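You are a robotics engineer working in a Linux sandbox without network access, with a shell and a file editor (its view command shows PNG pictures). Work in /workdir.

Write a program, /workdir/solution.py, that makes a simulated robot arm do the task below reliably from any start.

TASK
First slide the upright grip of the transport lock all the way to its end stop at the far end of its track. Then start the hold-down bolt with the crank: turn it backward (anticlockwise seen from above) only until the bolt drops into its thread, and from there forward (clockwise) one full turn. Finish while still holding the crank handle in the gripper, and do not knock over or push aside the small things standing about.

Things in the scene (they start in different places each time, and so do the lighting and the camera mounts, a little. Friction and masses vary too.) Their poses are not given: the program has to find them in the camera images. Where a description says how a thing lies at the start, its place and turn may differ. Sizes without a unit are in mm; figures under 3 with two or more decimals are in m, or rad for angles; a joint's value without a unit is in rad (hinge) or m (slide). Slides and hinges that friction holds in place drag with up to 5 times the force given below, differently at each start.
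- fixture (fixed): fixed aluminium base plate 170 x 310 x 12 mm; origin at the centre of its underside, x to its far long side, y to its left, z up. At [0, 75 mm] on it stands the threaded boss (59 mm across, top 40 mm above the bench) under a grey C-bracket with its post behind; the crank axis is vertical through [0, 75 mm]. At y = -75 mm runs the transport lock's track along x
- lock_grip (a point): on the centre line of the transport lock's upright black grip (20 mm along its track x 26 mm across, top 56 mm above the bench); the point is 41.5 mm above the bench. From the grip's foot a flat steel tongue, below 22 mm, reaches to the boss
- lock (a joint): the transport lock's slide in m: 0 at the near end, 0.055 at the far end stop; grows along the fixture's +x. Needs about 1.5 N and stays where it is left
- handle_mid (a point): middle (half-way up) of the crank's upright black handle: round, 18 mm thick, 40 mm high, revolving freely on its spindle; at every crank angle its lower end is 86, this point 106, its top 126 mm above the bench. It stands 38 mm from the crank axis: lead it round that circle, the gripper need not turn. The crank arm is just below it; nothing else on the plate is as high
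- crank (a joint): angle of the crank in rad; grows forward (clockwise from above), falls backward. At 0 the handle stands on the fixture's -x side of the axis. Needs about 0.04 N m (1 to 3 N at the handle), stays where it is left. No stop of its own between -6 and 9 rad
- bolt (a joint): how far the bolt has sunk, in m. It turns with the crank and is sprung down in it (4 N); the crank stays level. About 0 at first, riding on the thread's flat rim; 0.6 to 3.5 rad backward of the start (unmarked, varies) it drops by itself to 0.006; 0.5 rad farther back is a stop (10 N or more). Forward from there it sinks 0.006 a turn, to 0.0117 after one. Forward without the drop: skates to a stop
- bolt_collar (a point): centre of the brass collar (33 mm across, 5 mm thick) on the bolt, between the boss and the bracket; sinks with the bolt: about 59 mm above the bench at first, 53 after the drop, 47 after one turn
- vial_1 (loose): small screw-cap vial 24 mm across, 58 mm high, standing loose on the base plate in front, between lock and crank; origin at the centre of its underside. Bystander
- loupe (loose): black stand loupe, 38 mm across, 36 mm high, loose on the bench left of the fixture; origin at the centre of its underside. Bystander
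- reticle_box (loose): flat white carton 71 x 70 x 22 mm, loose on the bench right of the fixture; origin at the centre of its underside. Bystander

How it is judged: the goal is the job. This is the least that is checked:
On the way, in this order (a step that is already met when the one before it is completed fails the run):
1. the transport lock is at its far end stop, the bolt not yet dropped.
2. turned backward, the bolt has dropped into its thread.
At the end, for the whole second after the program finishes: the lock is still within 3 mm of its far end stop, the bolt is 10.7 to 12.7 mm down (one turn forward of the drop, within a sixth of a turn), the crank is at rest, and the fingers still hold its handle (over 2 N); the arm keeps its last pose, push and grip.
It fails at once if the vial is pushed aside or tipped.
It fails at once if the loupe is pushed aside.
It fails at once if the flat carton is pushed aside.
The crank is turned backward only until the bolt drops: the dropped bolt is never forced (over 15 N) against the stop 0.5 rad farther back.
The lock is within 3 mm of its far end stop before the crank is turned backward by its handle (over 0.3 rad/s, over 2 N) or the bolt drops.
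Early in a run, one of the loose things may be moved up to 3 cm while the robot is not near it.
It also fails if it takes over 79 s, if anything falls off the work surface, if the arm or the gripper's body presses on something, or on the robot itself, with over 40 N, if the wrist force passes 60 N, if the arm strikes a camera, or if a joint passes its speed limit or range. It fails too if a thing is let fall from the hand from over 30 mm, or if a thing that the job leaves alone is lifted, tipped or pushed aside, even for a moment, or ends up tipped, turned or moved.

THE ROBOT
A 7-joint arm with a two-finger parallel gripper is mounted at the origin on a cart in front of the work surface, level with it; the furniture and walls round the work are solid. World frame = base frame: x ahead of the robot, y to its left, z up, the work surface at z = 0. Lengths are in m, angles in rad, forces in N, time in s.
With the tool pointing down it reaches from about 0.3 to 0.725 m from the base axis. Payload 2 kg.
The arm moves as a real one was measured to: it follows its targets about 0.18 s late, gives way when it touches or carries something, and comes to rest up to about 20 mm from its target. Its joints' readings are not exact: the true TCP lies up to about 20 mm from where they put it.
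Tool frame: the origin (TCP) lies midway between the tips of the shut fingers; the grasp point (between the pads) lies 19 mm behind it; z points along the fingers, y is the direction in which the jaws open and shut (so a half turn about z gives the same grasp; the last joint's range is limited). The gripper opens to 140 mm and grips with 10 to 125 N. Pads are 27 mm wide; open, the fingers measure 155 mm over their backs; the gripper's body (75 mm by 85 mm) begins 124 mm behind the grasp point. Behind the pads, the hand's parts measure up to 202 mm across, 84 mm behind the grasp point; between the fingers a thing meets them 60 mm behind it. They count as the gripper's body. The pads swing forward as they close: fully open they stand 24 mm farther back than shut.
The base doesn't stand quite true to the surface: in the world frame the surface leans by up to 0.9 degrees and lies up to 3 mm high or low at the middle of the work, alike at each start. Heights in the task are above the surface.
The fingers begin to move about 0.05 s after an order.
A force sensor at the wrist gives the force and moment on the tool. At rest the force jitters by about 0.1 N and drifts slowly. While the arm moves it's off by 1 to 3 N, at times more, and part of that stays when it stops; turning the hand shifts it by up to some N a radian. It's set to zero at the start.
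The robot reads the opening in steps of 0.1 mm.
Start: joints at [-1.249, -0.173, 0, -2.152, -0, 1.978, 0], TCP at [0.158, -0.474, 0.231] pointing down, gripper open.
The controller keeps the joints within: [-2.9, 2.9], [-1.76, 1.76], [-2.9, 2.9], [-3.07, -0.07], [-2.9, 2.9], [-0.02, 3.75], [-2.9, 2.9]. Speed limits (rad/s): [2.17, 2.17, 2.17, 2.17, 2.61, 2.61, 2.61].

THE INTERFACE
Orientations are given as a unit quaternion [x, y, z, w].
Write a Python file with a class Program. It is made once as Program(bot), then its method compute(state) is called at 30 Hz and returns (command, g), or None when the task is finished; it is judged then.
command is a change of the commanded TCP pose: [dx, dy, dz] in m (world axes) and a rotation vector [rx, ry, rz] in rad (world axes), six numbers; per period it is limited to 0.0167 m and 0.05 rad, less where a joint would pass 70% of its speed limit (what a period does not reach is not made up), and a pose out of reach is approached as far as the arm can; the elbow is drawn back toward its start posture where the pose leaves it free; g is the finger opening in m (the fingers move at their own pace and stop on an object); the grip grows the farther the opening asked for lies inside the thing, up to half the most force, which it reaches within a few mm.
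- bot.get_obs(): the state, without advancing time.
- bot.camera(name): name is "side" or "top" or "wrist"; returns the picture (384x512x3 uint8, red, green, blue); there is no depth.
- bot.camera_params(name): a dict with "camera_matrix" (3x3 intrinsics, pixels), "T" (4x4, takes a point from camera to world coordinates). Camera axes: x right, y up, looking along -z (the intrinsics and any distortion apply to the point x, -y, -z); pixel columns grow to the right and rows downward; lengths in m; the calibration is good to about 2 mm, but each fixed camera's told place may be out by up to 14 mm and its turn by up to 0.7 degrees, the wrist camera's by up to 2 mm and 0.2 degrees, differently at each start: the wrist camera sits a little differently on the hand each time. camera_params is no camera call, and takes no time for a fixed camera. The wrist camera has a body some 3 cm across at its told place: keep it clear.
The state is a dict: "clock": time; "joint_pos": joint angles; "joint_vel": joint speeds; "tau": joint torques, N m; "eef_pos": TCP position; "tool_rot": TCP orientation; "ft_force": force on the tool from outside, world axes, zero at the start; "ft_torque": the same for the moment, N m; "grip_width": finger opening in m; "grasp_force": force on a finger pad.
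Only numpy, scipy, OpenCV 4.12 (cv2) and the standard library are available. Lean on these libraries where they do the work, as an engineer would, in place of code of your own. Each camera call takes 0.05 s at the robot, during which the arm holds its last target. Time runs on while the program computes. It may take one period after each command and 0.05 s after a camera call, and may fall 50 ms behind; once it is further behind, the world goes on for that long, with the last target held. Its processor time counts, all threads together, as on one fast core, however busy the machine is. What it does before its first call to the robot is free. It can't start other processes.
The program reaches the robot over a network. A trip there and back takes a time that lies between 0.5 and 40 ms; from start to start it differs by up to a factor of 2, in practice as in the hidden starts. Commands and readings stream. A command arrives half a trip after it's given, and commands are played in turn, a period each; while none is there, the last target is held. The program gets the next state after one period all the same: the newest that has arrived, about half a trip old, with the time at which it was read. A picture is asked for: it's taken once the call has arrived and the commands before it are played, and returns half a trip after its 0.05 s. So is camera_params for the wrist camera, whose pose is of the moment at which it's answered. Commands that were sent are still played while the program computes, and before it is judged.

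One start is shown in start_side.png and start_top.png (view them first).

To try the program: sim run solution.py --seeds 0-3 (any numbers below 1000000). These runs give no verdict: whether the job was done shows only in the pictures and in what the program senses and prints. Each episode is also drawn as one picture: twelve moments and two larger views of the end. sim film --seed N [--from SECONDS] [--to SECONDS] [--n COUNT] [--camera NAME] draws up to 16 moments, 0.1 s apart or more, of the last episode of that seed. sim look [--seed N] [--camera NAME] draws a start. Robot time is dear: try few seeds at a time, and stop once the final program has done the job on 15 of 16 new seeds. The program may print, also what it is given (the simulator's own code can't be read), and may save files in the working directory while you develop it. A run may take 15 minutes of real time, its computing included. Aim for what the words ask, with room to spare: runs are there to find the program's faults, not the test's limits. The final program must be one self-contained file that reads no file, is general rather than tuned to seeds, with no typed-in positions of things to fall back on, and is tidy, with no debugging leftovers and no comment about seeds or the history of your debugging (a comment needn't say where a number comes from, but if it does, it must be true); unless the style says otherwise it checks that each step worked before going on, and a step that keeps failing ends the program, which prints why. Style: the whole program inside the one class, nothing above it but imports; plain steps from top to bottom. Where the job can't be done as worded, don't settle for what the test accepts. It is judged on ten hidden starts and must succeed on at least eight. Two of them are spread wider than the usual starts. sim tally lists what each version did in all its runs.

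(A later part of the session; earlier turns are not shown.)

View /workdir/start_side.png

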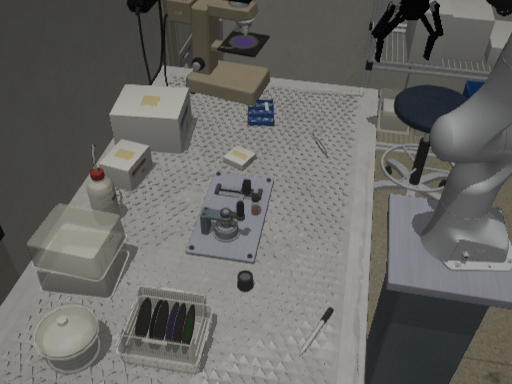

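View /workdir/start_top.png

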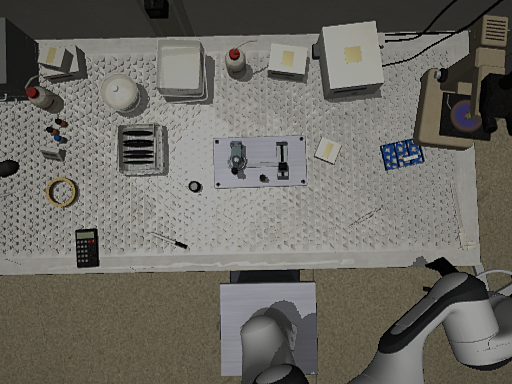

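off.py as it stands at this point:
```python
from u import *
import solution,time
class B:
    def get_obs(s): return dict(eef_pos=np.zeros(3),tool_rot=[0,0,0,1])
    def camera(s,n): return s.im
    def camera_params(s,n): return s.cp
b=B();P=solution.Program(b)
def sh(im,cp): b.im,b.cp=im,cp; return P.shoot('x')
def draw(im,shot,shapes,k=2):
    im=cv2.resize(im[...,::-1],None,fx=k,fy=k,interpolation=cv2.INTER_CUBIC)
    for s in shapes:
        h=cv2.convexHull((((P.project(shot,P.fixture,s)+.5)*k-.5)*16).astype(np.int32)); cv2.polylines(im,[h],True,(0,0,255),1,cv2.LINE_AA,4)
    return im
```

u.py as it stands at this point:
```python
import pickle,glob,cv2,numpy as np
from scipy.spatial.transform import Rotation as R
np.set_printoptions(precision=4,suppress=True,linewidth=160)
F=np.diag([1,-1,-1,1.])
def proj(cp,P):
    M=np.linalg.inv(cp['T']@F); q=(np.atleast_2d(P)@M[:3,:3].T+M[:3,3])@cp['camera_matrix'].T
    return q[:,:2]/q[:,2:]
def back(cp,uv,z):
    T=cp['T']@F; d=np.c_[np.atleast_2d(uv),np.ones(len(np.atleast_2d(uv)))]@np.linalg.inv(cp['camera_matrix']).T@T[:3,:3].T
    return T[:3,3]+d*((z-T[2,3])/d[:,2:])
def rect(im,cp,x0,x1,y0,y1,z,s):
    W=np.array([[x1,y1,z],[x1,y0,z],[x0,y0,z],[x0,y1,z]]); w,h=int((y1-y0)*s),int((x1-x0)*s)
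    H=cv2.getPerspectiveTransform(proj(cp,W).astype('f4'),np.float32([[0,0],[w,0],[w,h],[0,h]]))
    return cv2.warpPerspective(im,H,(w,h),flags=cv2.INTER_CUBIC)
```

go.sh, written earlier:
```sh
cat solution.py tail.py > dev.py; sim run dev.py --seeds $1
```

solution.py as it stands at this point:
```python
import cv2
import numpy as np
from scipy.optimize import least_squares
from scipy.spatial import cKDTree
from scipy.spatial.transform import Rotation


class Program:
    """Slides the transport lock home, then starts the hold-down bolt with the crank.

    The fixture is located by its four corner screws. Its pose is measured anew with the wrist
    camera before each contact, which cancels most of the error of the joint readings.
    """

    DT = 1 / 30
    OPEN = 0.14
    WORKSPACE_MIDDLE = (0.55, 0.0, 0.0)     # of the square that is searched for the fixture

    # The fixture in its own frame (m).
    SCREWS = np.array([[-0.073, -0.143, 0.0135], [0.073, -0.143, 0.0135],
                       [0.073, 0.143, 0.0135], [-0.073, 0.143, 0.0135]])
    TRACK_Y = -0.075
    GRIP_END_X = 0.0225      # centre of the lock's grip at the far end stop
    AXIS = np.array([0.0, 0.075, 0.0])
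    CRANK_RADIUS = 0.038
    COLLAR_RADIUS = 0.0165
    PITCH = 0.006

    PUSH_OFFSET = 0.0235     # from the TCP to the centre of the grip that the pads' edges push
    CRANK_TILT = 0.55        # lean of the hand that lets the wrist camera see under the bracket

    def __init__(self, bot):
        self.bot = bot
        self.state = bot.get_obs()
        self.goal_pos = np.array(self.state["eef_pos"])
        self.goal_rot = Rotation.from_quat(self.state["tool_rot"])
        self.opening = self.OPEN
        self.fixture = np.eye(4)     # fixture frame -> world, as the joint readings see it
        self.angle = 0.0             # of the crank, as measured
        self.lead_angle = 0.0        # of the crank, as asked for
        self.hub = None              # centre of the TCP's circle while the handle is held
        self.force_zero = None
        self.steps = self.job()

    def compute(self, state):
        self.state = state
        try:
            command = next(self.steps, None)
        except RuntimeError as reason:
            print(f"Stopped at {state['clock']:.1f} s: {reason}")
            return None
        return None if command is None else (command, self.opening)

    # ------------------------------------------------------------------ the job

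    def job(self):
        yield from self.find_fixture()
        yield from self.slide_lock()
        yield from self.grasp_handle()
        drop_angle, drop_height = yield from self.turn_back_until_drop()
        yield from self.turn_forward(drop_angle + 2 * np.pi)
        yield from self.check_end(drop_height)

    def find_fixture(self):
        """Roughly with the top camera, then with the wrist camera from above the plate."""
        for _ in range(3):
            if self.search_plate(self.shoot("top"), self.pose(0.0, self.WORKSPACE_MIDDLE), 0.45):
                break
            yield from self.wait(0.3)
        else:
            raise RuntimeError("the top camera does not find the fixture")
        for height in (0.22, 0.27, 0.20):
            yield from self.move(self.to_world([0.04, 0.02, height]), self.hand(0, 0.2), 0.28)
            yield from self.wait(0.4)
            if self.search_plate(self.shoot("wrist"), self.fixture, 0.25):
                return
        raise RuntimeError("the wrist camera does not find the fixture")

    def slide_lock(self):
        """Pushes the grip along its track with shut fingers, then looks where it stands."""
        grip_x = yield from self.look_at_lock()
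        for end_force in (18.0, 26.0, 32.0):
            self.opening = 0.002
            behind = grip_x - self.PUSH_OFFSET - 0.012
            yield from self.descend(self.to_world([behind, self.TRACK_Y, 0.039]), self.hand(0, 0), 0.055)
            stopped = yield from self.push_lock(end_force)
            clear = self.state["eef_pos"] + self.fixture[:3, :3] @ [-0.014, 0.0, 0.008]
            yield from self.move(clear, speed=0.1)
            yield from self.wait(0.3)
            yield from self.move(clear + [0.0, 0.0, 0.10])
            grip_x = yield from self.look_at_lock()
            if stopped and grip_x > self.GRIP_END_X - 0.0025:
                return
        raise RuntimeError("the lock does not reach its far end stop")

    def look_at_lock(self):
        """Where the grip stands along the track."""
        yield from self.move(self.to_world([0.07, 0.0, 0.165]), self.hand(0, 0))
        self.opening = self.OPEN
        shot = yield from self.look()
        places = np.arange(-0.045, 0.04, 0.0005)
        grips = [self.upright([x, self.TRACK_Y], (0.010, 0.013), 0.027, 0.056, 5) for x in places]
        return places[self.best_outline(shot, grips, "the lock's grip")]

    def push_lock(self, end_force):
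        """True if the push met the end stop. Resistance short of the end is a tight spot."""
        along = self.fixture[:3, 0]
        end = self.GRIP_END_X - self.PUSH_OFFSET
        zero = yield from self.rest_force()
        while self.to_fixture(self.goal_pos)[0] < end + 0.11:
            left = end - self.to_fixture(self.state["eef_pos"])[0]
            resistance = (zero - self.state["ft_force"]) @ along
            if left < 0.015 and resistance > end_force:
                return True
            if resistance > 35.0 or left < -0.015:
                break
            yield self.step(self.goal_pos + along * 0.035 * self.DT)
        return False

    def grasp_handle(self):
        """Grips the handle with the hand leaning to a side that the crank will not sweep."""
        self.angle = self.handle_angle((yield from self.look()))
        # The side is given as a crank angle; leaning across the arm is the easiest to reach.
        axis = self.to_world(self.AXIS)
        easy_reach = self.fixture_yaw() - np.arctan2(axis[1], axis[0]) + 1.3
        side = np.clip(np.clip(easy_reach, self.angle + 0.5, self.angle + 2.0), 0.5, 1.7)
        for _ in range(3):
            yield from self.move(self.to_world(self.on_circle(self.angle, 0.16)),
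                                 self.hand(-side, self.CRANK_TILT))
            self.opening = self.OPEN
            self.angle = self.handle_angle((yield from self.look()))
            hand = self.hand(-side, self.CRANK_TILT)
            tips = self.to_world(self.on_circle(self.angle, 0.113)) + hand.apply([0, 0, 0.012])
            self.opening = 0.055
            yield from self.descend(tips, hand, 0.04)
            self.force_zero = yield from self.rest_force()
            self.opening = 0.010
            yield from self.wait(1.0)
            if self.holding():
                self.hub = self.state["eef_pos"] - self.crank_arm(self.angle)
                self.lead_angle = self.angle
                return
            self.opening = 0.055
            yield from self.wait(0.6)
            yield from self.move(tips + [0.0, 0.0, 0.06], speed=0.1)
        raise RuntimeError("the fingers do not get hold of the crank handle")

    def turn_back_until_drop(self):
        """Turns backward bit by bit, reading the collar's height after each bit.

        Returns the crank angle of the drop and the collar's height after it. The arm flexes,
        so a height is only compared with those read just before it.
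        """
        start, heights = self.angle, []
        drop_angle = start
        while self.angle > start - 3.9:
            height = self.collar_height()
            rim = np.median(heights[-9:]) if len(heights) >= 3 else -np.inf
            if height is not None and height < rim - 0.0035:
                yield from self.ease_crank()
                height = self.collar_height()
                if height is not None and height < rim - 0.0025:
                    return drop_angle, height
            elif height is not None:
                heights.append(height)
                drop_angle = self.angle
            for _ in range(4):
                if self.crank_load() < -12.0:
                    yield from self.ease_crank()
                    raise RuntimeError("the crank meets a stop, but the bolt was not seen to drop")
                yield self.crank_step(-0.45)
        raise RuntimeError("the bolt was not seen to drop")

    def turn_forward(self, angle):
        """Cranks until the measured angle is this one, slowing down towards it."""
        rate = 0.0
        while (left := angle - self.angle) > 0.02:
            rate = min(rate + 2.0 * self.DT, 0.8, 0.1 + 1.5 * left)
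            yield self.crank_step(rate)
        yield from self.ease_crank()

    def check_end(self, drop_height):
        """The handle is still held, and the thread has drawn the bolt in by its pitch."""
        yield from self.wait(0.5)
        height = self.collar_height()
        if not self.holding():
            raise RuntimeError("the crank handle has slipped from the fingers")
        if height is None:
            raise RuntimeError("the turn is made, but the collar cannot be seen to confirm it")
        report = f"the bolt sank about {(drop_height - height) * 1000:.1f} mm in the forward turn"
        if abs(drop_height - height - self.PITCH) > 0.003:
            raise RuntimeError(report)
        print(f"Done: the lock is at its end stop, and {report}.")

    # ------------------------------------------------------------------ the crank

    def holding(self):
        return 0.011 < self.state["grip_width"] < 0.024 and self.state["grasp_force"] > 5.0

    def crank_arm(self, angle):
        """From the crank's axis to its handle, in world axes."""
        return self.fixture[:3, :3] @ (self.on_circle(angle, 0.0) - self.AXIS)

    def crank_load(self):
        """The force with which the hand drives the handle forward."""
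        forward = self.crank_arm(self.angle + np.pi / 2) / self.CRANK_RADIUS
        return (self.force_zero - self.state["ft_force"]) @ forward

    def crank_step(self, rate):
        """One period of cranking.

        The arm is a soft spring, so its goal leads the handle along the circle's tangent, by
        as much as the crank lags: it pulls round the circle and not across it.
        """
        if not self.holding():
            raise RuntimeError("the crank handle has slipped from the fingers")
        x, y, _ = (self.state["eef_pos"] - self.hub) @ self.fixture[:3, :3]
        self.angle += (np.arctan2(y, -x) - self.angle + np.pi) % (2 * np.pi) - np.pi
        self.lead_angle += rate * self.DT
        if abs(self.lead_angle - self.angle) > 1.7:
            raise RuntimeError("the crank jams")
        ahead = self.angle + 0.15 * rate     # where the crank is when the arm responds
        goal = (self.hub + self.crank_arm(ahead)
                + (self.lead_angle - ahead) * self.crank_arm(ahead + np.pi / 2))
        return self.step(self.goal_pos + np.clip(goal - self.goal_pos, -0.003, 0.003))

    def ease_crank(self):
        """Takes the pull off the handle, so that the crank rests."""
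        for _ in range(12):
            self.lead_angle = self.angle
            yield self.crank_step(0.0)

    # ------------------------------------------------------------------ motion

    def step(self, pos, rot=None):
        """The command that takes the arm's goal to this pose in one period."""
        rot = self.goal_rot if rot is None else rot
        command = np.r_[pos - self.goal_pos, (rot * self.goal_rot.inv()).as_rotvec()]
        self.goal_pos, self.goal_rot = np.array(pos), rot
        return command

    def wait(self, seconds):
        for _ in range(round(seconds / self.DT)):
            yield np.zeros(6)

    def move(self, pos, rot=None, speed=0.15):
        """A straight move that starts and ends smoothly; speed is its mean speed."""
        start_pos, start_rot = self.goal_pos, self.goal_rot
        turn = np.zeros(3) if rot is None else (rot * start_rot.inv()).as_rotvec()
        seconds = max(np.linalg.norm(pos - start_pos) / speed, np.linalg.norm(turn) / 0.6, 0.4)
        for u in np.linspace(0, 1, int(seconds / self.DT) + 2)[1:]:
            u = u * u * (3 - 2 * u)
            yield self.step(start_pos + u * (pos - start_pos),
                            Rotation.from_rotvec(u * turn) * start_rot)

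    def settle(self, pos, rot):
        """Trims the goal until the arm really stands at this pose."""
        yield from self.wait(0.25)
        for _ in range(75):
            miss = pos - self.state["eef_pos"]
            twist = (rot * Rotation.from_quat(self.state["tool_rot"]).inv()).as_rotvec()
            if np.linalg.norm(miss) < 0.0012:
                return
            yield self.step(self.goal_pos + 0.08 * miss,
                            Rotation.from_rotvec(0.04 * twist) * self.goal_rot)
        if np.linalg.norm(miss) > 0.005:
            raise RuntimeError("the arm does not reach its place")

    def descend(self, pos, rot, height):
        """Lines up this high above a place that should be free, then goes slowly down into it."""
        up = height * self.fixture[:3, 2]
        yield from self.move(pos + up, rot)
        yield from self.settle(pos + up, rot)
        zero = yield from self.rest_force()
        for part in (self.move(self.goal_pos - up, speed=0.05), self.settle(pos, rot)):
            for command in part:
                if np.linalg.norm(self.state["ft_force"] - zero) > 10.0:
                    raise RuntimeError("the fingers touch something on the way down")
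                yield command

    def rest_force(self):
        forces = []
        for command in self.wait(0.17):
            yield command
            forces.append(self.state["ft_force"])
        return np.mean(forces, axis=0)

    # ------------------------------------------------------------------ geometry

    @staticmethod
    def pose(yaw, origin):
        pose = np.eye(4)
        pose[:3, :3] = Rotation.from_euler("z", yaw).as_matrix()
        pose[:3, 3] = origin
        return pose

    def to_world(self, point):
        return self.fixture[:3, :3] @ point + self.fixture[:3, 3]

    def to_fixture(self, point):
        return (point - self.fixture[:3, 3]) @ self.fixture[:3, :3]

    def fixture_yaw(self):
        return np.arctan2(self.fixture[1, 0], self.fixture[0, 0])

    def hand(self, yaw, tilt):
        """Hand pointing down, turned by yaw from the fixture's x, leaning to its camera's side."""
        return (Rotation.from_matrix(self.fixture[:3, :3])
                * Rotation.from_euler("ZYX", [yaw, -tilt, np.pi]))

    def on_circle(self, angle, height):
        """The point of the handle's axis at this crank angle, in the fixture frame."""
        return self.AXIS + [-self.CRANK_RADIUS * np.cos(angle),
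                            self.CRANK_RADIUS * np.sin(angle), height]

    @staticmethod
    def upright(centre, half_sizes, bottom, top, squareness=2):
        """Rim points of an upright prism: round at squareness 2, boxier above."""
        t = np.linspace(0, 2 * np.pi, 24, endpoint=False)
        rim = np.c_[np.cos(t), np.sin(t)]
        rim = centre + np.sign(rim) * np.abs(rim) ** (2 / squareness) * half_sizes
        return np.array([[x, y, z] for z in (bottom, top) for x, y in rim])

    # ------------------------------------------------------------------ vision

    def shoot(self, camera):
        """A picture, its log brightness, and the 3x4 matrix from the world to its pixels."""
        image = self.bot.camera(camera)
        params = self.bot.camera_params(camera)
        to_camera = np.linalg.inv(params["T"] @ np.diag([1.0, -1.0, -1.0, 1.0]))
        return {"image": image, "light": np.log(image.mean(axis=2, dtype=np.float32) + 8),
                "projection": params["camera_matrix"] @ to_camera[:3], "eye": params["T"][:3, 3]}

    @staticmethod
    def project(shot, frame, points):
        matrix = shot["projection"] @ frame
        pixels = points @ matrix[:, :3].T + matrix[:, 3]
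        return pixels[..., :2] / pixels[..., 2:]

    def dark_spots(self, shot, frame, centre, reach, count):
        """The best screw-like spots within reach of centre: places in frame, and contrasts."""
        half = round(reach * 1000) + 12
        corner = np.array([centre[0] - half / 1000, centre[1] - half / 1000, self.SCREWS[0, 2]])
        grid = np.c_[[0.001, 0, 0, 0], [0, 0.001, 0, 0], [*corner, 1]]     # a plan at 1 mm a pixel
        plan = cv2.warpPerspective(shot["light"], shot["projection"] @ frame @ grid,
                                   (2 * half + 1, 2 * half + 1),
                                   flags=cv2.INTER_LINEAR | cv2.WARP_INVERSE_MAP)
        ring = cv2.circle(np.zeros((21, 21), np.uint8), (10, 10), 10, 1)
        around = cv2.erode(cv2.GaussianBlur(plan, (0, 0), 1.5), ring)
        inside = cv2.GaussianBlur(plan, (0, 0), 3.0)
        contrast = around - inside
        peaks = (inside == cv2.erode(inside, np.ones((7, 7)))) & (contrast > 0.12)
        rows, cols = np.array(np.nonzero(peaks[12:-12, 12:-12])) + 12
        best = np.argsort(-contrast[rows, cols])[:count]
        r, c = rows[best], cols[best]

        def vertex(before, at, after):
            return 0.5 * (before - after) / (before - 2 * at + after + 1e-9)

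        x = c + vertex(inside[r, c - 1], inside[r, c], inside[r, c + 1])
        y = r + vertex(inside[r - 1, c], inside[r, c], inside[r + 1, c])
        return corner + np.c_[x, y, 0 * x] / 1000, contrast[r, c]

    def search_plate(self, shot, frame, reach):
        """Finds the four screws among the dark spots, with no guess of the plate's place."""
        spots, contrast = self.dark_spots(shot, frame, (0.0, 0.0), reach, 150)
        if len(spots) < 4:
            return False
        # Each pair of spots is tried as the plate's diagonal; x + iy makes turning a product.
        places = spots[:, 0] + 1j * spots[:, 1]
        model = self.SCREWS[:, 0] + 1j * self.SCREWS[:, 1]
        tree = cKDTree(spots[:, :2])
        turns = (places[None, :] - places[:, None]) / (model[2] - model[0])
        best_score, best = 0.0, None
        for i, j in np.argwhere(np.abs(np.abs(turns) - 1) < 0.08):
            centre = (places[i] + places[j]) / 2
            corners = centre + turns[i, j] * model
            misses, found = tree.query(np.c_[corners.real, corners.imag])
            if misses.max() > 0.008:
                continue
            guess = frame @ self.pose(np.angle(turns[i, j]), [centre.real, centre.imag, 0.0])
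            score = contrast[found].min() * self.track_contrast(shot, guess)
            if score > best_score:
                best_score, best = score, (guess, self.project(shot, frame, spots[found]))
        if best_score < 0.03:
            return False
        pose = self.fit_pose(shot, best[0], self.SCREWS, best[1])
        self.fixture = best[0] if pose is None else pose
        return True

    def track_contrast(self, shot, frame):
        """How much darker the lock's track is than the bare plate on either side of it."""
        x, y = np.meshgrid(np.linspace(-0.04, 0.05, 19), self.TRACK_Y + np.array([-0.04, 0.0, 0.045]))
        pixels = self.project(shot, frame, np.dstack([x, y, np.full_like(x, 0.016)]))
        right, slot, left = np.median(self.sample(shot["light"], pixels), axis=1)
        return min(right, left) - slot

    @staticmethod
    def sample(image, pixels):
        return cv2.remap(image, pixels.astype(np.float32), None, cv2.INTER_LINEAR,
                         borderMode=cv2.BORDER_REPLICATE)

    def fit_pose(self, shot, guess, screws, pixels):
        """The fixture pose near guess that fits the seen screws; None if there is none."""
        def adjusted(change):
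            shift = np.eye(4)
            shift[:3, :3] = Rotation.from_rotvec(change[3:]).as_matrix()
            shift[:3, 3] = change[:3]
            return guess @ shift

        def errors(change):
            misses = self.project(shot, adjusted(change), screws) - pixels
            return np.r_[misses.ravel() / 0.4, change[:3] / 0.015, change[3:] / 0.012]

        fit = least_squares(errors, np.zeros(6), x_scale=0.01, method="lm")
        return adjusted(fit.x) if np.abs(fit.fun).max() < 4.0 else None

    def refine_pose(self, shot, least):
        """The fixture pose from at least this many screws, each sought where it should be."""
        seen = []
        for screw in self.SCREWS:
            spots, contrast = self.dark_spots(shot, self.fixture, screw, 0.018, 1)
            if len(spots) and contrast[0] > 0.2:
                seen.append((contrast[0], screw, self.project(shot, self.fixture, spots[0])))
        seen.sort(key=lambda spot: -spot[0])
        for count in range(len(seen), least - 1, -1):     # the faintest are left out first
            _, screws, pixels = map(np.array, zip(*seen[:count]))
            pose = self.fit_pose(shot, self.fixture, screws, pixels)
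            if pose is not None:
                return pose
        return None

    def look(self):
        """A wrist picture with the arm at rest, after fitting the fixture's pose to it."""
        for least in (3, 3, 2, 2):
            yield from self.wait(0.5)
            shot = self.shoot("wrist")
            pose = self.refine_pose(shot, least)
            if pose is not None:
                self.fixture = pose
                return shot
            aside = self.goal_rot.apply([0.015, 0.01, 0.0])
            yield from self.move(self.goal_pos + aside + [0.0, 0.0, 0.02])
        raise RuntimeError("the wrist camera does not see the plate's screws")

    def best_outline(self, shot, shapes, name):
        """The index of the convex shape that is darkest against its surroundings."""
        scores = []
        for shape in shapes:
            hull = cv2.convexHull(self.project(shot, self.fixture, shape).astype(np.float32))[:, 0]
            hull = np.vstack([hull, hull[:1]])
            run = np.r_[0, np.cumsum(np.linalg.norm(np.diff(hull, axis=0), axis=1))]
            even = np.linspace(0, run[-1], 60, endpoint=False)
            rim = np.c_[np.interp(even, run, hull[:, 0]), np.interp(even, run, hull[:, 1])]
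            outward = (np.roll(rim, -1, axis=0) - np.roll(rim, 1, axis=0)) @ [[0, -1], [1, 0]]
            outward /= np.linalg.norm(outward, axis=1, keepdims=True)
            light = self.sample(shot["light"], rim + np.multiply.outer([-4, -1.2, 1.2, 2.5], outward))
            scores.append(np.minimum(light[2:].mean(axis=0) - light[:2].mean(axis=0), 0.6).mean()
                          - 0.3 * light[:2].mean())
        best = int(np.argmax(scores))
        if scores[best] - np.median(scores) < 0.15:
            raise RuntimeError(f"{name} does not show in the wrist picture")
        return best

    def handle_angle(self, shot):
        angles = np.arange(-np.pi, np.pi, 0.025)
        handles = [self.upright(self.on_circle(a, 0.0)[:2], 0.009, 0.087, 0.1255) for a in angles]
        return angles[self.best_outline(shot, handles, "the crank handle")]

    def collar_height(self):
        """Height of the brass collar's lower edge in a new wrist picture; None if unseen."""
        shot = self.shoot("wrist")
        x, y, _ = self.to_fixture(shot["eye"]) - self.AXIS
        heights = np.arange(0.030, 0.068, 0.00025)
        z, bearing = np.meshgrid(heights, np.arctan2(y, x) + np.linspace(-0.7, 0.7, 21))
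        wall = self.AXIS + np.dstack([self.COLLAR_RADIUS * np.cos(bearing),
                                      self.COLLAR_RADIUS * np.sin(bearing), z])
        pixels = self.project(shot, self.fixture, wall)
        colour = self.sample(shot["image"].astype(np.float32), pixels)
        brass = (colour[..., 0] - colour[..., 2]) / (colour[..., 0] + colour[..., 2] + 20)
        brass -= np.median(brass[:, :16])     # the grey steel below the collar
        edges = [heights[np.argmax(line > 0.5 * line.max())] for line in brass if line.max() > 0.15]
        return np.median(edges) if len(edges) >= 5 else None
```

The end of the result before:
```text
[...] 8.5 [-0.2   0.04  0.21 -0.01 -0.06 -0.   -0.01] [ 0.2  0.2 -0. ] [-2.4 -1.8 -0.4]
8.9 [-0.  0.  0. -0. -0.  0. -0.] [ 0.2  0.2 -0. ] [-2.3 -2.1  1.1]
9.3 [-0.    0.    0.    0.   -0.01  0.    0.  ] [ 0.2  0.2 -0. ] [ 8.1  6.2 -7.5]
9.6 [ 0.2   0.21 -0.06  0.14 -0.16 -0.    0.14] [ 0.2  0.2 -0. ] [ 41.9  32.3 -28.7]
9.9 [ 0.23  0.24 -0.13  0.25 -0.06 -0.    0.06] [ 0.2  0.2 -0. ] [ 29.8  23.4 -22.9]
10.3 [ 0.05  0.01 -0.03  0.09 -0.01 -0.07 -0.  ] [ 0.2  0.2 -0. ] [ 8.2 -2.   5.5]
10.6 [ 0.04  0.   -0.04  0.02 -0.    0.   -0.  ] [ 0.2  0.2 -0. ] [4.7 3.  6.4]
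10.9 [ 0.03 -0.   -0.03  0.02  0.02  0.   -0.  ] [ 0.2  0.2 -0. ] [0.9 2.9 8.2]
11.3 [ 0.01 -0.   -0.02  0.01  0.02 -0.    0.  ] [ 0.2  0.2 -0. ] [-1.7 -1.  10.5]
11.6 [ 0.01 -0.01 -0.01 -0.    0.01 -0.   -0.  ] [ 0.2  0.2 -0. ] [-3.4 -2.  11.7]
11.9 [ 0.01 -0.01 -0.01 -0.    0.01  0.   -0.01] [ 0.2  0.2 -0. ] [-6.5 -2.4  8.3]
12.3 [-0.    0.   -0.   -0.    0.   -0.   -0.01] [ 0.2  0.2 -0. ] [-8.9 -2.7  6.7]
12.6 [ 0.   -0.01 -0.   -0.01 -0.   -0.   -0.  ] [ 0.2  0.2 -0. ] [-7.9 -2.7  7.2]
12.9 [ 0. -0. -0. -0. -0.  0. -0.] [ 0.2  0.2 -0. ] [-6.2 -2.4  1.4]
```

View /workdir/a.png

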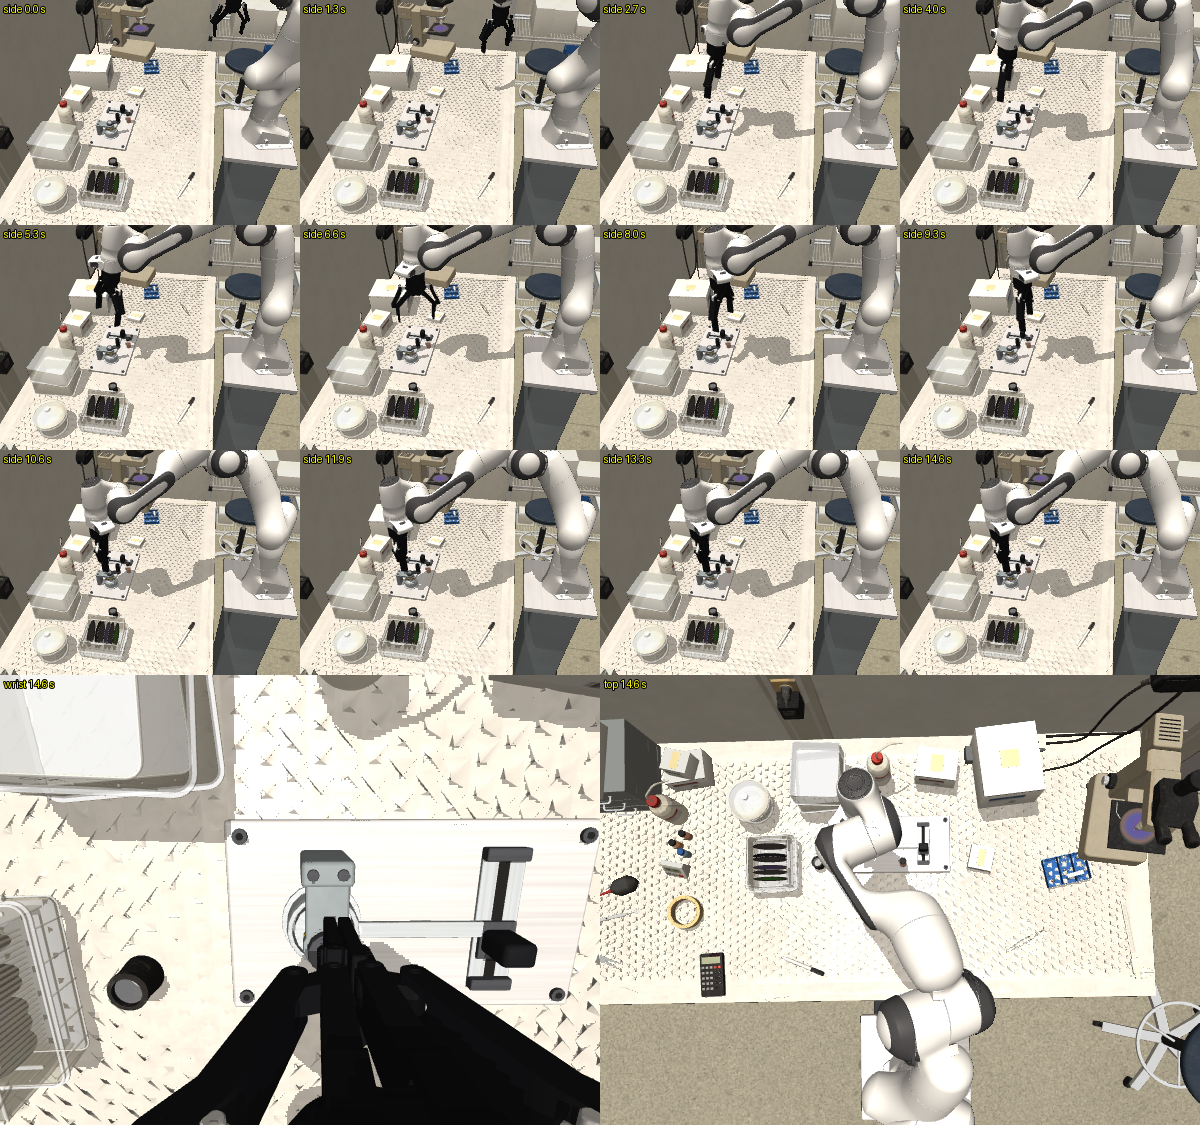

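```bash
cd /workdir; python3 - <<'E'
s=open('solution.py').read()
def rep(a,b):
    global s
    assert a in s,a
    s=s.replace(a,b)
rep('''        """Finds the four screws among the dark spots, with no guess of the plate's place."""
''','''        """Finds the four screws among the dark spots within reach of the frame's origin.

        They look the same after a half turn; the fixture's x is the one on the frame's +x side.
        """
''')
rep("np.argwhere(np.abs(np.abs(turns) - 1) < 0.08)","np.argwhere((np.abs(np.abs(turns) - 1) < 0.08) & (turns.real > 0))")
rep('''            yield from self.descend(self.to_world([behind, self.TRACK_Y, 0.039]), self.hand(0, 0), 0.055)
''','''            tips = self.to_world([behind, self.TRACK_Y, 0.039])
            yield from self.descend(tips, self.hand(0, 0), 0.055)
''')
open('solution.py','w').write(s)
E
cat > t5.py <<'E'
from off import *
import inspect,textwrap
# expose scores
src=textwrap.dedent(inspect.getsource(solution.Program.best_outline)).replace("best = int(","self.sc=np.array(scores);best = int(");ns=dict(vars(solution));exec(src,ns);solution.Program.best_outline=ns['best_outline']
src=textwrap.dedent(inspect.getsource(solution.Program.search_plate)).replace("if score > best_score","self.all.append(score)\n        if score > best_score");exec(src,ns);solution.Program.search_plate=ns['search_plate']
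def marg(w):
    b=P.sc.argmax();o=np.abs(np.arange(len(P.sc))-b)>w;return np.round([P.sc[b]-np.median(P.sc),P.sc[b]-P.sc[o].max()],2)
for f in sorted(glob.glob('d/r_*')):
    D=pickle.load(open(f,'rb'))
    for S in D['shots'][:8]: S['light']=np.log(S['image'].mean(2,dtype='f4')+8)
    out=[]
    for k,fr,re in((0,lambda:P.pose(0,P.WORKSPACE_MIDDLE),.45),(1,lambda:P.fixture,.25)):
        P.all=[];ok=P.search_plate(D['shots'][k],fr(),re);out+=[ok,round(P.fixture_yaw(),2),np.round(sorted(P.all+[0])[::-1][:2],2)]
    for n,tt,i,X,r in D['ev']:
        P.fixture=X;S=D['shots'][i]
        if n=='handle_angle': P.handle_angle(S);out+=['H',marg(12)]
        if n=='look_at_lock':
            places=np.arange(-.045,.04,.0005);P.best_outline(S,[P.upright([x,-.075],(.01,.013),.027,.056,5) for x in places],'');out+=['L',marg(10)]
    print(*out)
    if D['col']:
        m=[]
        for i,tt,a,h in D['col']:
            S=D['shots'][i];P.fixture=S['X'];x,y,_=P.to_fixture(S['eye'])-P.AXIS
            z,be=np.meshgrid(np.arange(.03,.068,.00025),np.arctan2(y,x)+np.linspace(-.7,.7,21))
            c=P.sample(S['image'].astype('f4'),P.project(S,P.fixture,P.AXIS+np.dstack([.0165*np.cos(be),.0165*np.sin(be),z])))
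            br=(c[...,0]-c[...,2])/(c[...,0]+c[...,2]+20);br-=np.median(br[:,:16]);m.append((np.median(br.max(1)),np.median(br[:,:24].max(1))))
        m=np.array(m);print('     brass min',m[:,0].min().round(2),'bg max',m[:,1].max().round(2))
E
python3 t5.py
```

```text
True 0.86 [2.76 0.01] True 0.84 [0.22 0.  ] L [0.64 0.28] L [0.66 0.3 ] H [0.63 0.46] H [0.62 0.15]
     brass min 0.34 bg max 0.01
True 0.26 [3.51 0.01] True 0.25 [0.82 0.  ] L [0.9  0.48] L [0.93 0.58] H [0.88 0.66] H [1.   0.56]
     brass min 0.48 bg max 0.01
True 0.86 [2.76 0.01] True 0.84 [0.24 0.  ] L [0.63 0.29] L [0.72 0.35] H [0.64 0.41] H [0.57 0.31]
     brass min 0.34 bg max 0.01
True -0.26 [3.02 0.  ] True -0.28 [0.76 0.  ] L [0.95 0.46] L [0.98 0.54] H [1.07 0.57] H [1.04 0.63]
     brass min 0.54 bg max 0.0
True 0.11 [2.88 0.  ] True 0.11 [0.08 0.  ] L [0.85 0.35] L [0.82 0.4 ] H [0.75 0.43] H [0.84 0.6 ]
     brass min 0.43 bg max 0.01
True 0.12 [1.06 0.  ] True 0.1 [1.39 0.  ] L [0.84 0.52] L [1.12 0.51] H [1.06 0.63] H [1.01 0.6 ]
     brass min 0.54 bg max 0.01
True 0.06 [1.51 0.  ] True 0.05 [0.64 0.  ] L [0.69 0.21] L [0.78 0.36] H [0.75 0.55] H [0.81 0.6 ]
     brass min 0.38 bg max 0.01
True -0.71 [4.01 0.01] True -0.73 [0.76 0.  ] L [0.93 0.56] L [0.99 0.57] H [1.05 0.69] H [1.1  0.71]
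     brass min 0.51 bg max 0.01
True -0.01 [2.76 0.  ] True -0.03 [0.6 0. ] L [0.23 0.1 ]
```

```bash
cd /workdir; python3 - <<'E'
s=open('solution.py').read()
def rep(a,b):
    global s
    assert a in s,a
    s=s.replace(a,b)
rep('''        x, y = np.meshgrid(np.linspace(-0.04, 0.05, 19), self.TRACK_Y + np.array([-0.04, 0.0, 0.045]))
''','''        across = np.r_[-0.04, np.linspace(-0.009, 0.009, 7), 0.045]
        x, y = np.meshgrid(np.linspace(-0.04, 0.05, 19), self.TRACK_Y + across)
''')
rep("right, slot, left =","right, *slot, left =")
rep("min(right, left) - slot","min(right, left) - min(slot)")
rep("best_score < 0.03","best_score < 0.06")
rep("np.median(scores) < 0.15","np.median(scores) < 0.3")
open('solution.py','w').write(s)
E
sed -i "s/        if n=='look_at_lock':/        if n=='look_at_lock' and X[0,0]>0:/" t5.py; python3 t5.py | grep -v brass | cut -c1-60; bash go.sh 107
```

```text
True 0.86 [2.76 0.03] True 0.84 [0.26 0.  ] L [0.64 0.28] L 
True 0.26 [3.51 0.01] True 0.25 [0.82 0.  ] L [0.9  0.48] L 
True 0.86 [2.76 0.03] True 0.84 [0.27 0.  ] L [0.63 0.29] L 
True -0.26 [3.02 0.  ] True -0.28 [0.76 0.  ] L [0.95 0.46] 
True 0.11 [3.08 0.  ] True 0.11 [0.69 0.  ] L [0.85 0.35] L 
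True 0.12 [1.06 0.  ] True 0.1 [1.43 0.  ] L [0.84 0.52] L [
True 0.06 [1.51 0.  ] True 0.05 [0.64 0.  ] L [0.69 0.21] L 
True -0.71 [4.01 0.01] True -0.73 [1.31 0.  ] L [0.93 0.56] 
True -0.01 [2.76 0.  ] True -0.03 [1.25 0.  ]
seed 107: ran (47.87 s, 0.15 s of it while the program computed)
  peaks (forces smoothed over 0.04 s; joint_speed as a share of its limit): {'wrist_N': 21.51, 'joint_speed': 0.59}
  printed:
      0.0 search_plate 1.0
      3.2 search_plate 1.0
      4.2 look (array([0.6697, 0.0234, 0.0052]), -0.03)
      4.2 look_at_lock -0.016
     13.3 push_lock 1.0
     16.4 look (array([0.6689, 0.0241, 0.0052]), -0.03)
     16.4 look_at_lock 0.022
     17.0 look (array([0.6687, 0.0238, 0.0046]), -0.03)
     17.0 handle_angle -0.4416
     19.7 look (array([0.6721, 0.0314, 0.0098]), -0.02)
     19.7 handle_angle -0.3666
     25.0 grasp_handle 
     36.2 turn_back_until_drop [-2.7975  0.0475]
     45.8 turn_forward 
    Done: the lock is at its end stop, and the bolt sank about 6.0 mm in the forward turn.
    d/r_22006385.pkl
seed 107 drawn, picture: /workdir/pics/film_21_107.png
1 run
```

```bash
cd /workdir; for r in 200-203 204-207; do sim run solution.py --seeds $r | grep -v -e drawn -e printed: | tee -a final.log; grep -q Stopped final.log && break; done
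```

```text
seed 200: ran (42.76 s)
  peaks (forces smoothed over 0.04 s; joint_speed as a share of its limit): {'wrist_N': 20.82, 'joint_speed': 0.59}
    Done: the lock is at its end stop, and the bolt sank about 6.8 mm in the forward turn.
seed 201: ran (45.38 s, 0.06 s of it while the program computed)
  peaks (forces smoothed over 0.04 s; joint_speed as a share of its limit): {'wrist_N': 21.49, 'joint_speed': 0.6}
    Done: the lock is at its end stop, and the bolt sank about 6.3 mm in the forward turn.
seed 202: ran (44.58 s)
  peaks (forces smoothed over 0.04 s; joint_speed as a share of its limit): {'wrist_N': 20.65, 'joint_speed': 0.58}
    Done: the lock is at its end stop, and the bolt sank about 6.3 mm in the forward turn.
seed 203: ran (45.21 s, 0.05 s of it while the program computed)
  peaks (forces smoothed over 0.04 s; joint_speed as a share of its limit): {'wrist_N': 21.59, 'joint_speed': 0.59}
    Done: the lock is at its end stop, and the bolt sank about 6.3 mm in the forward turn.
4 run
seed 204: ran (45.6 s, 0.05 s of it while the program computed)
  peaks (forces smoothed over 0.04 s; joint_speed as a share of its limit): {'wrist_N': 21.24, 'joint_speed': 0.56}
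    Done: the lock is at its end stop, and the bolt sank about 6.3 mm in the forward turn.
seed 205: ran (42.47 s, 0.05 s of it while the program computed)
  peaks (forces smoothed over 0.04 s; joint_speed as a share of its limit): {'wrist_N': 21.06, 'joint_speed': 0.57}
    Done: the lock is at its end stop, and the bolt sank about 6.8 mm in the forward turn.
seed 206: ran (46.55 s, 0.09 s of it while the program computed)
  peaks (forces smoothed over 0.04 s; joint_speed as a share of its limit): {'wrist_N': 21.74, 'joint_speed': 0.59}
    Done: the lock is at its end stop, and the bolt sank about 6.3 mm in the forward turn.
seed 207: ran (44.19 s, 0.1 s of it while the program computed)
  peaks (forces smoothed over 0.04 s; joint_speed as a share of its limit): {'wrist_N': 20.76, 'joint_speed': 0.57}
    Done: the lock is at its end stop, and the bolt sank about 6.3 mm in the forward turn.
4 run
```

```bash
cd /workdir; for r in 208-211 212-215; do sim run solution.py --seeds $r | grep -v -e drawn -e printed: | tee -a final.log; grep -q Stopped final.log && break; done
python3 -c "
from u import *
o=[];p=[]
for s in range(200,216):
    g=glob.glob('pics/film_*_%d.png'%s)
    if not g: break
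    im=cv2.imread(g[0]); o.append(cv2.resize(im[675:1125,:600],(480,360)))
    p.append(np.hstack([cv2.resize(im[y+70:y+190,x+60:x+200],(252,216),interpolation=cv2.INTER_CUBIC) for x,y in((300,0),(900,450))]))
for n,l in(('a',o),('b',p)):
    l+=[l[0]*0]*(16-len(l)); cv2.imwrite(n+'.png',np.vstack([np.hstack(l[i:i+4]) for i in range(0,16,4)]))
"; sim tally
```

View /workdir/a.png

View /workdir/b.png

```text
seed 208: ran (46.63 s)
  peaks (forces smoothed over 0.04 s; joint_speed as a share of its limit): {'wrist_N': 21.23, 'joint_speed': 0.56}
    Done: the lock is at its end stop, and the bolt sank about 6.5 mm in the forward turn.
seed 209: ran (44.02 s, 0.05 s of it while the program computed)
  peaks (forces smoothed over 0.04 s; joint_speed as a share of its limit): {'wrist_N': 22.77, 'joint_speed': 0.55}
    Done: the lock is at its end stop, and the bolt sank about 7.3 mm in the forward turn.
seed 210: ran (44.75 s, 0.06 s of it while the program computed)
  peaks (forces smoothed over 0.04 s; joint_speed as a share of its limit): {'wrist_N': 22.25, 'joint_speed': 0.61}
    Done: the lock is at its end stop, and the bolt sank about 6.8 mm in the forward turn.
seed 211: ran (42.4 s, 0.1 s of it while the program computed)
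  peaks (forces smoothed over 0.04 s; joint_speed as a share of its limit): {'wrist_N': 22.02, 'joint_speed': 0.57}
    Done: the lock is at its end stop, and the bolt sank about 5.8 mm in the forward turn.
4 run
seed 212: ran (42.21 s, 0.07 s of it while the program computed)
  peaks (forces smoothed over 0.04 s; joint_speed as a share of its limit): {'wrist_N': 21.77, 'joint_speed': 0.56}
    Done: the lock is at its end stop, and the bolt sank about 6.5 mm in the forward turn.
seed 213: ran (42.43 s, 0.13 s of it while the program computed)
  peaks (forces smoothed over 0.04 s; joint_speed as a share of its limit): {'wrist_N': 19.8, 'joint_speed': 0.56}
    Done: the lock is at its end stop, and the bolt sank about 6.3 mm in the forward turn.
seed 214: ran (43.64 s, 0.09 s of it while the program computed)
  peaks (forces smoothed over 0.04 s; joint_speed as a share of its limit): {'wrist_N': 21.04, 'joint_speed': 0.53}
    Done: the lock is at its end stop, and the bolt sank about 6.5 mm in the forward turn.
seed 215: ran (47.38 s, 0.09 s of it while the program computed)
  peaks (forces smoothed over 0.04 s; joint_speed as a share of its limit): {'wrist_N': 21.21, 'joint_speed': 0.56}
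    Done: the lock is at its end stop, and the bolt sank about 6.8 mm in the forward turn.
4 run
version 1, probe1.py: 1 runs, on seeds 1; peak wrist force 1 N, highest fall 0 mm, largest shift of a thing to be left alone 0 mm
version 2, probe2.py: 1 runs, on seeds 1; peak wrist force 1 N, highest fall 0 mm, largest shift of a thing to be left alone 0 mm
version 3, dev.py: 1 runs, on seeds 1; peak wrist force 0 N, highest fall 0 mm, largest shift of a thing to be left alone 0 mm
version 4, dev.py: 1 runs, on seeds 1; peak wrist force 22 N, highest fall 0 mm, largest shift of a thing to be left alone 0 mm
version 5, dev.py: 3 runs, on seeds 1-3; peak wrist force 22 N, highest fall 0 mm, largest shift of a thing to be left alone 0 mm
version 6, dev.py: 4 runs, on seeds 4,6-7,13; peak wrist force 21 N, highest fall 0 mm, largest shift of a thing to be left alone 0 mm
version 7, solution.py: 8 runs, on seeds 100-107; peak wrist force 22 N, highest fall 0 mm, largest shift of a thing to be left alone 0 mm
version 8, dev.py: 1 runs, on seeds 107; peak wrist force 11 N, highest fall 0 mm, largest shift of a thing to be left alone 0 mm
version 9, dev.py: 1 runs, on seeds 107; peak wrist force 22 N, highest fall 0 mm, largest shift of a thing to be left alone 0 mm
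version 10, solution.py as it stands: 16 runs, on seeds 200-215; peak wrist force 23 N, highest fall 0 mm, largest shift of a thing to be left alone 0 mm
```

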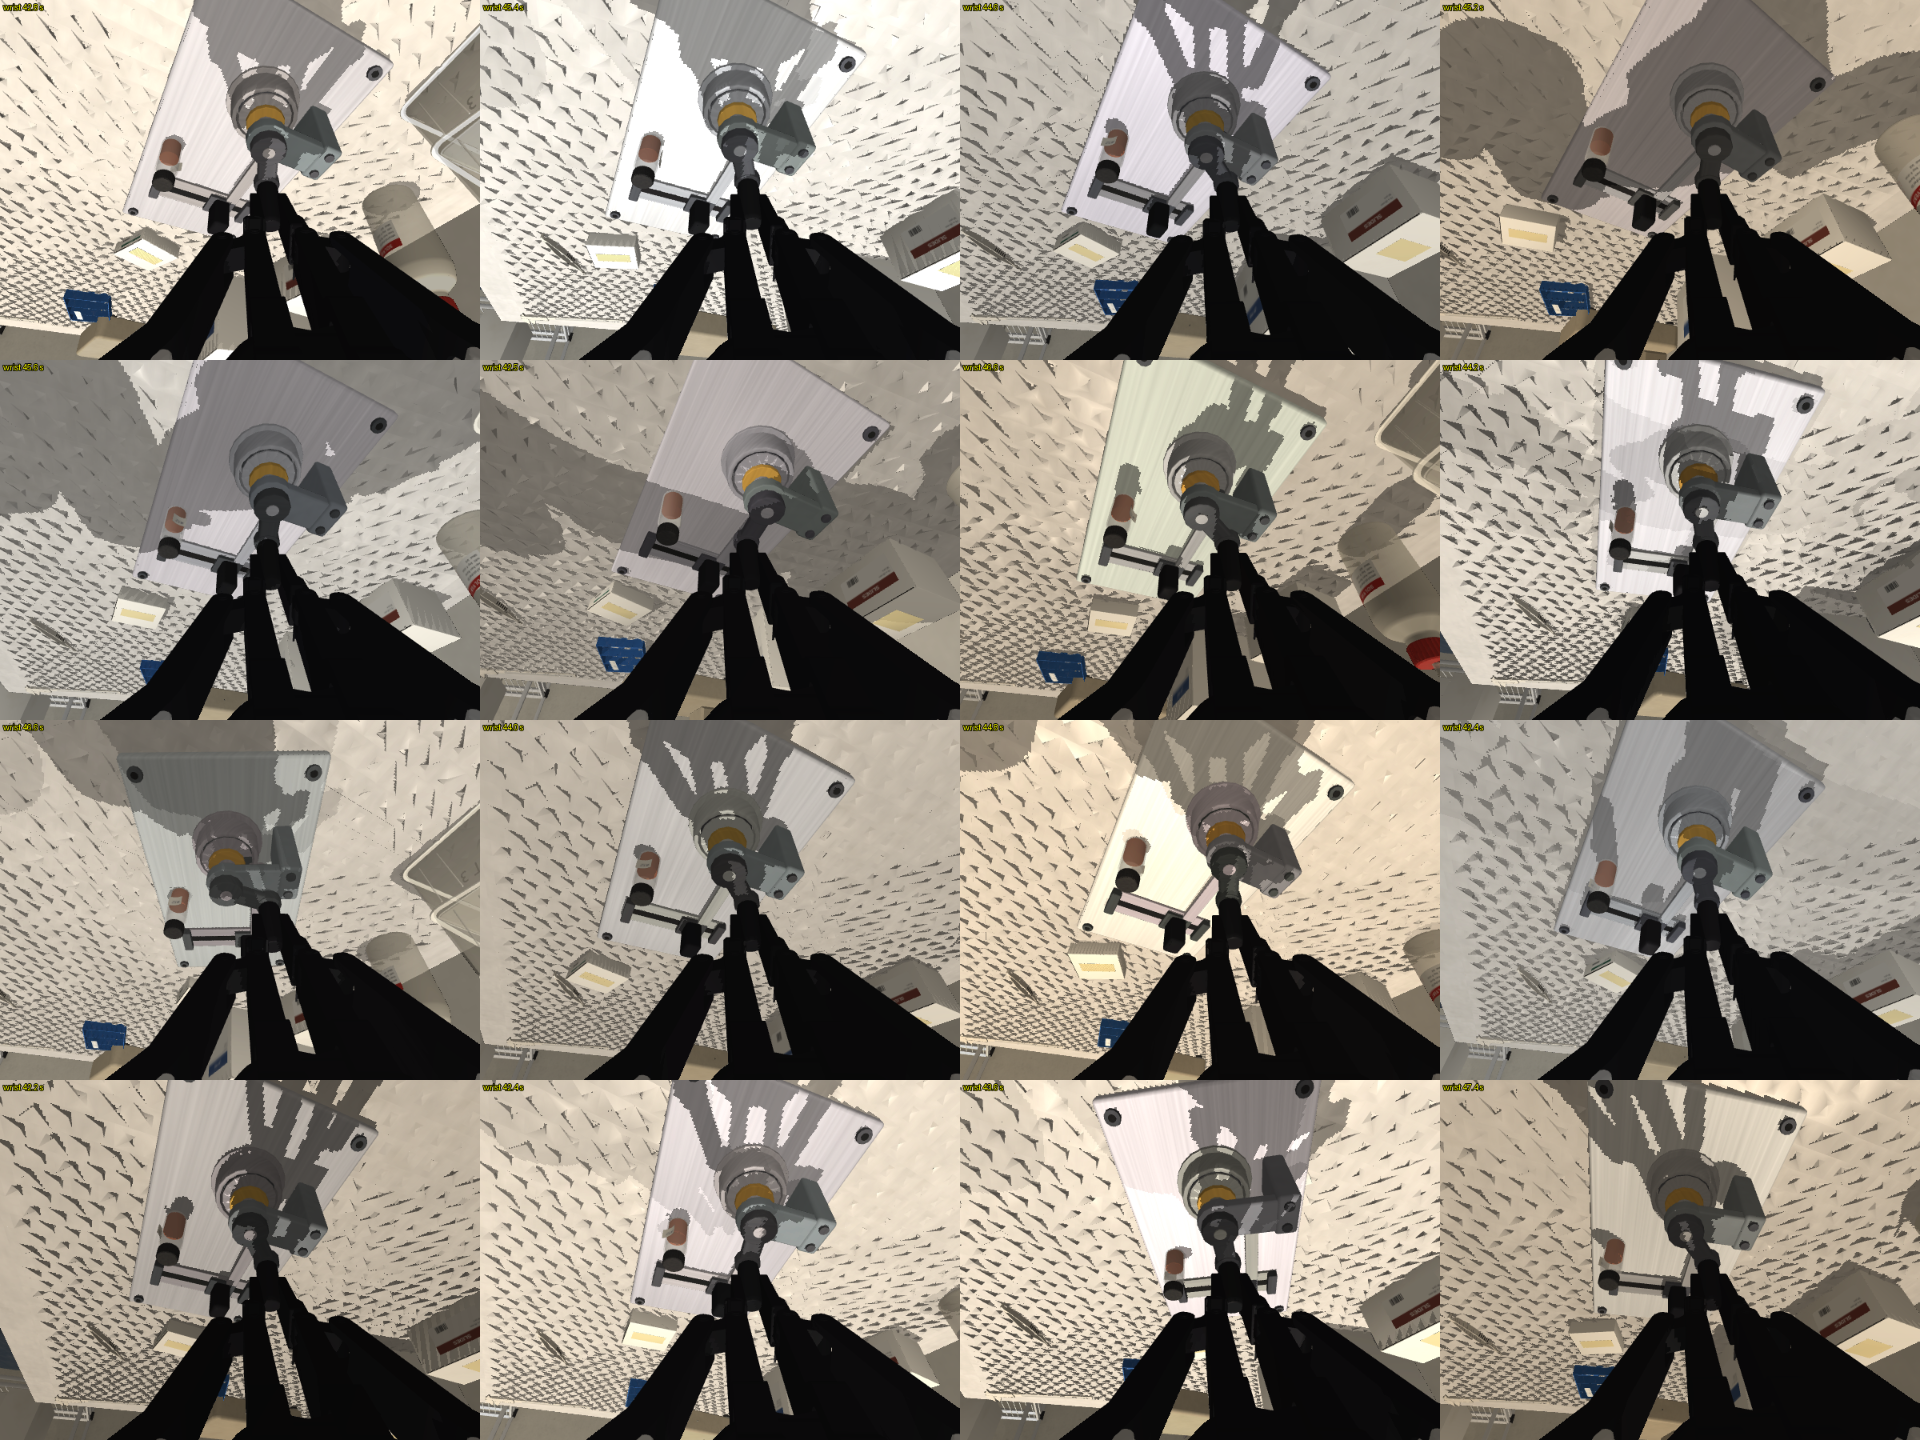

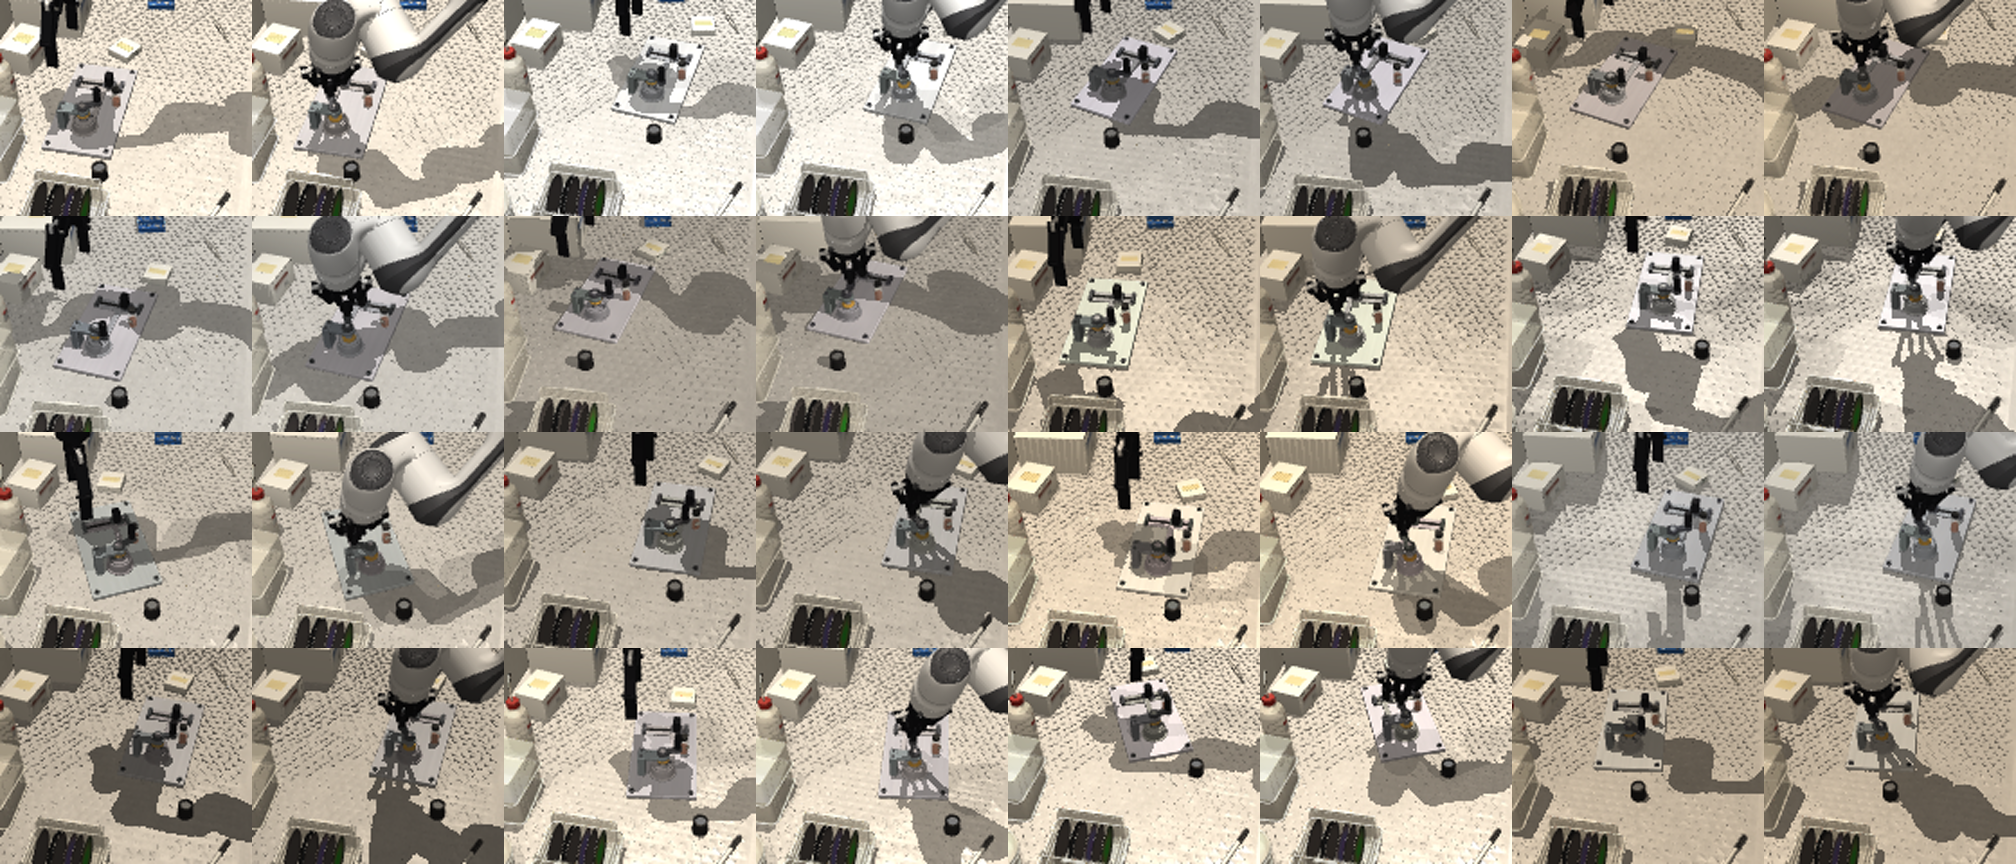

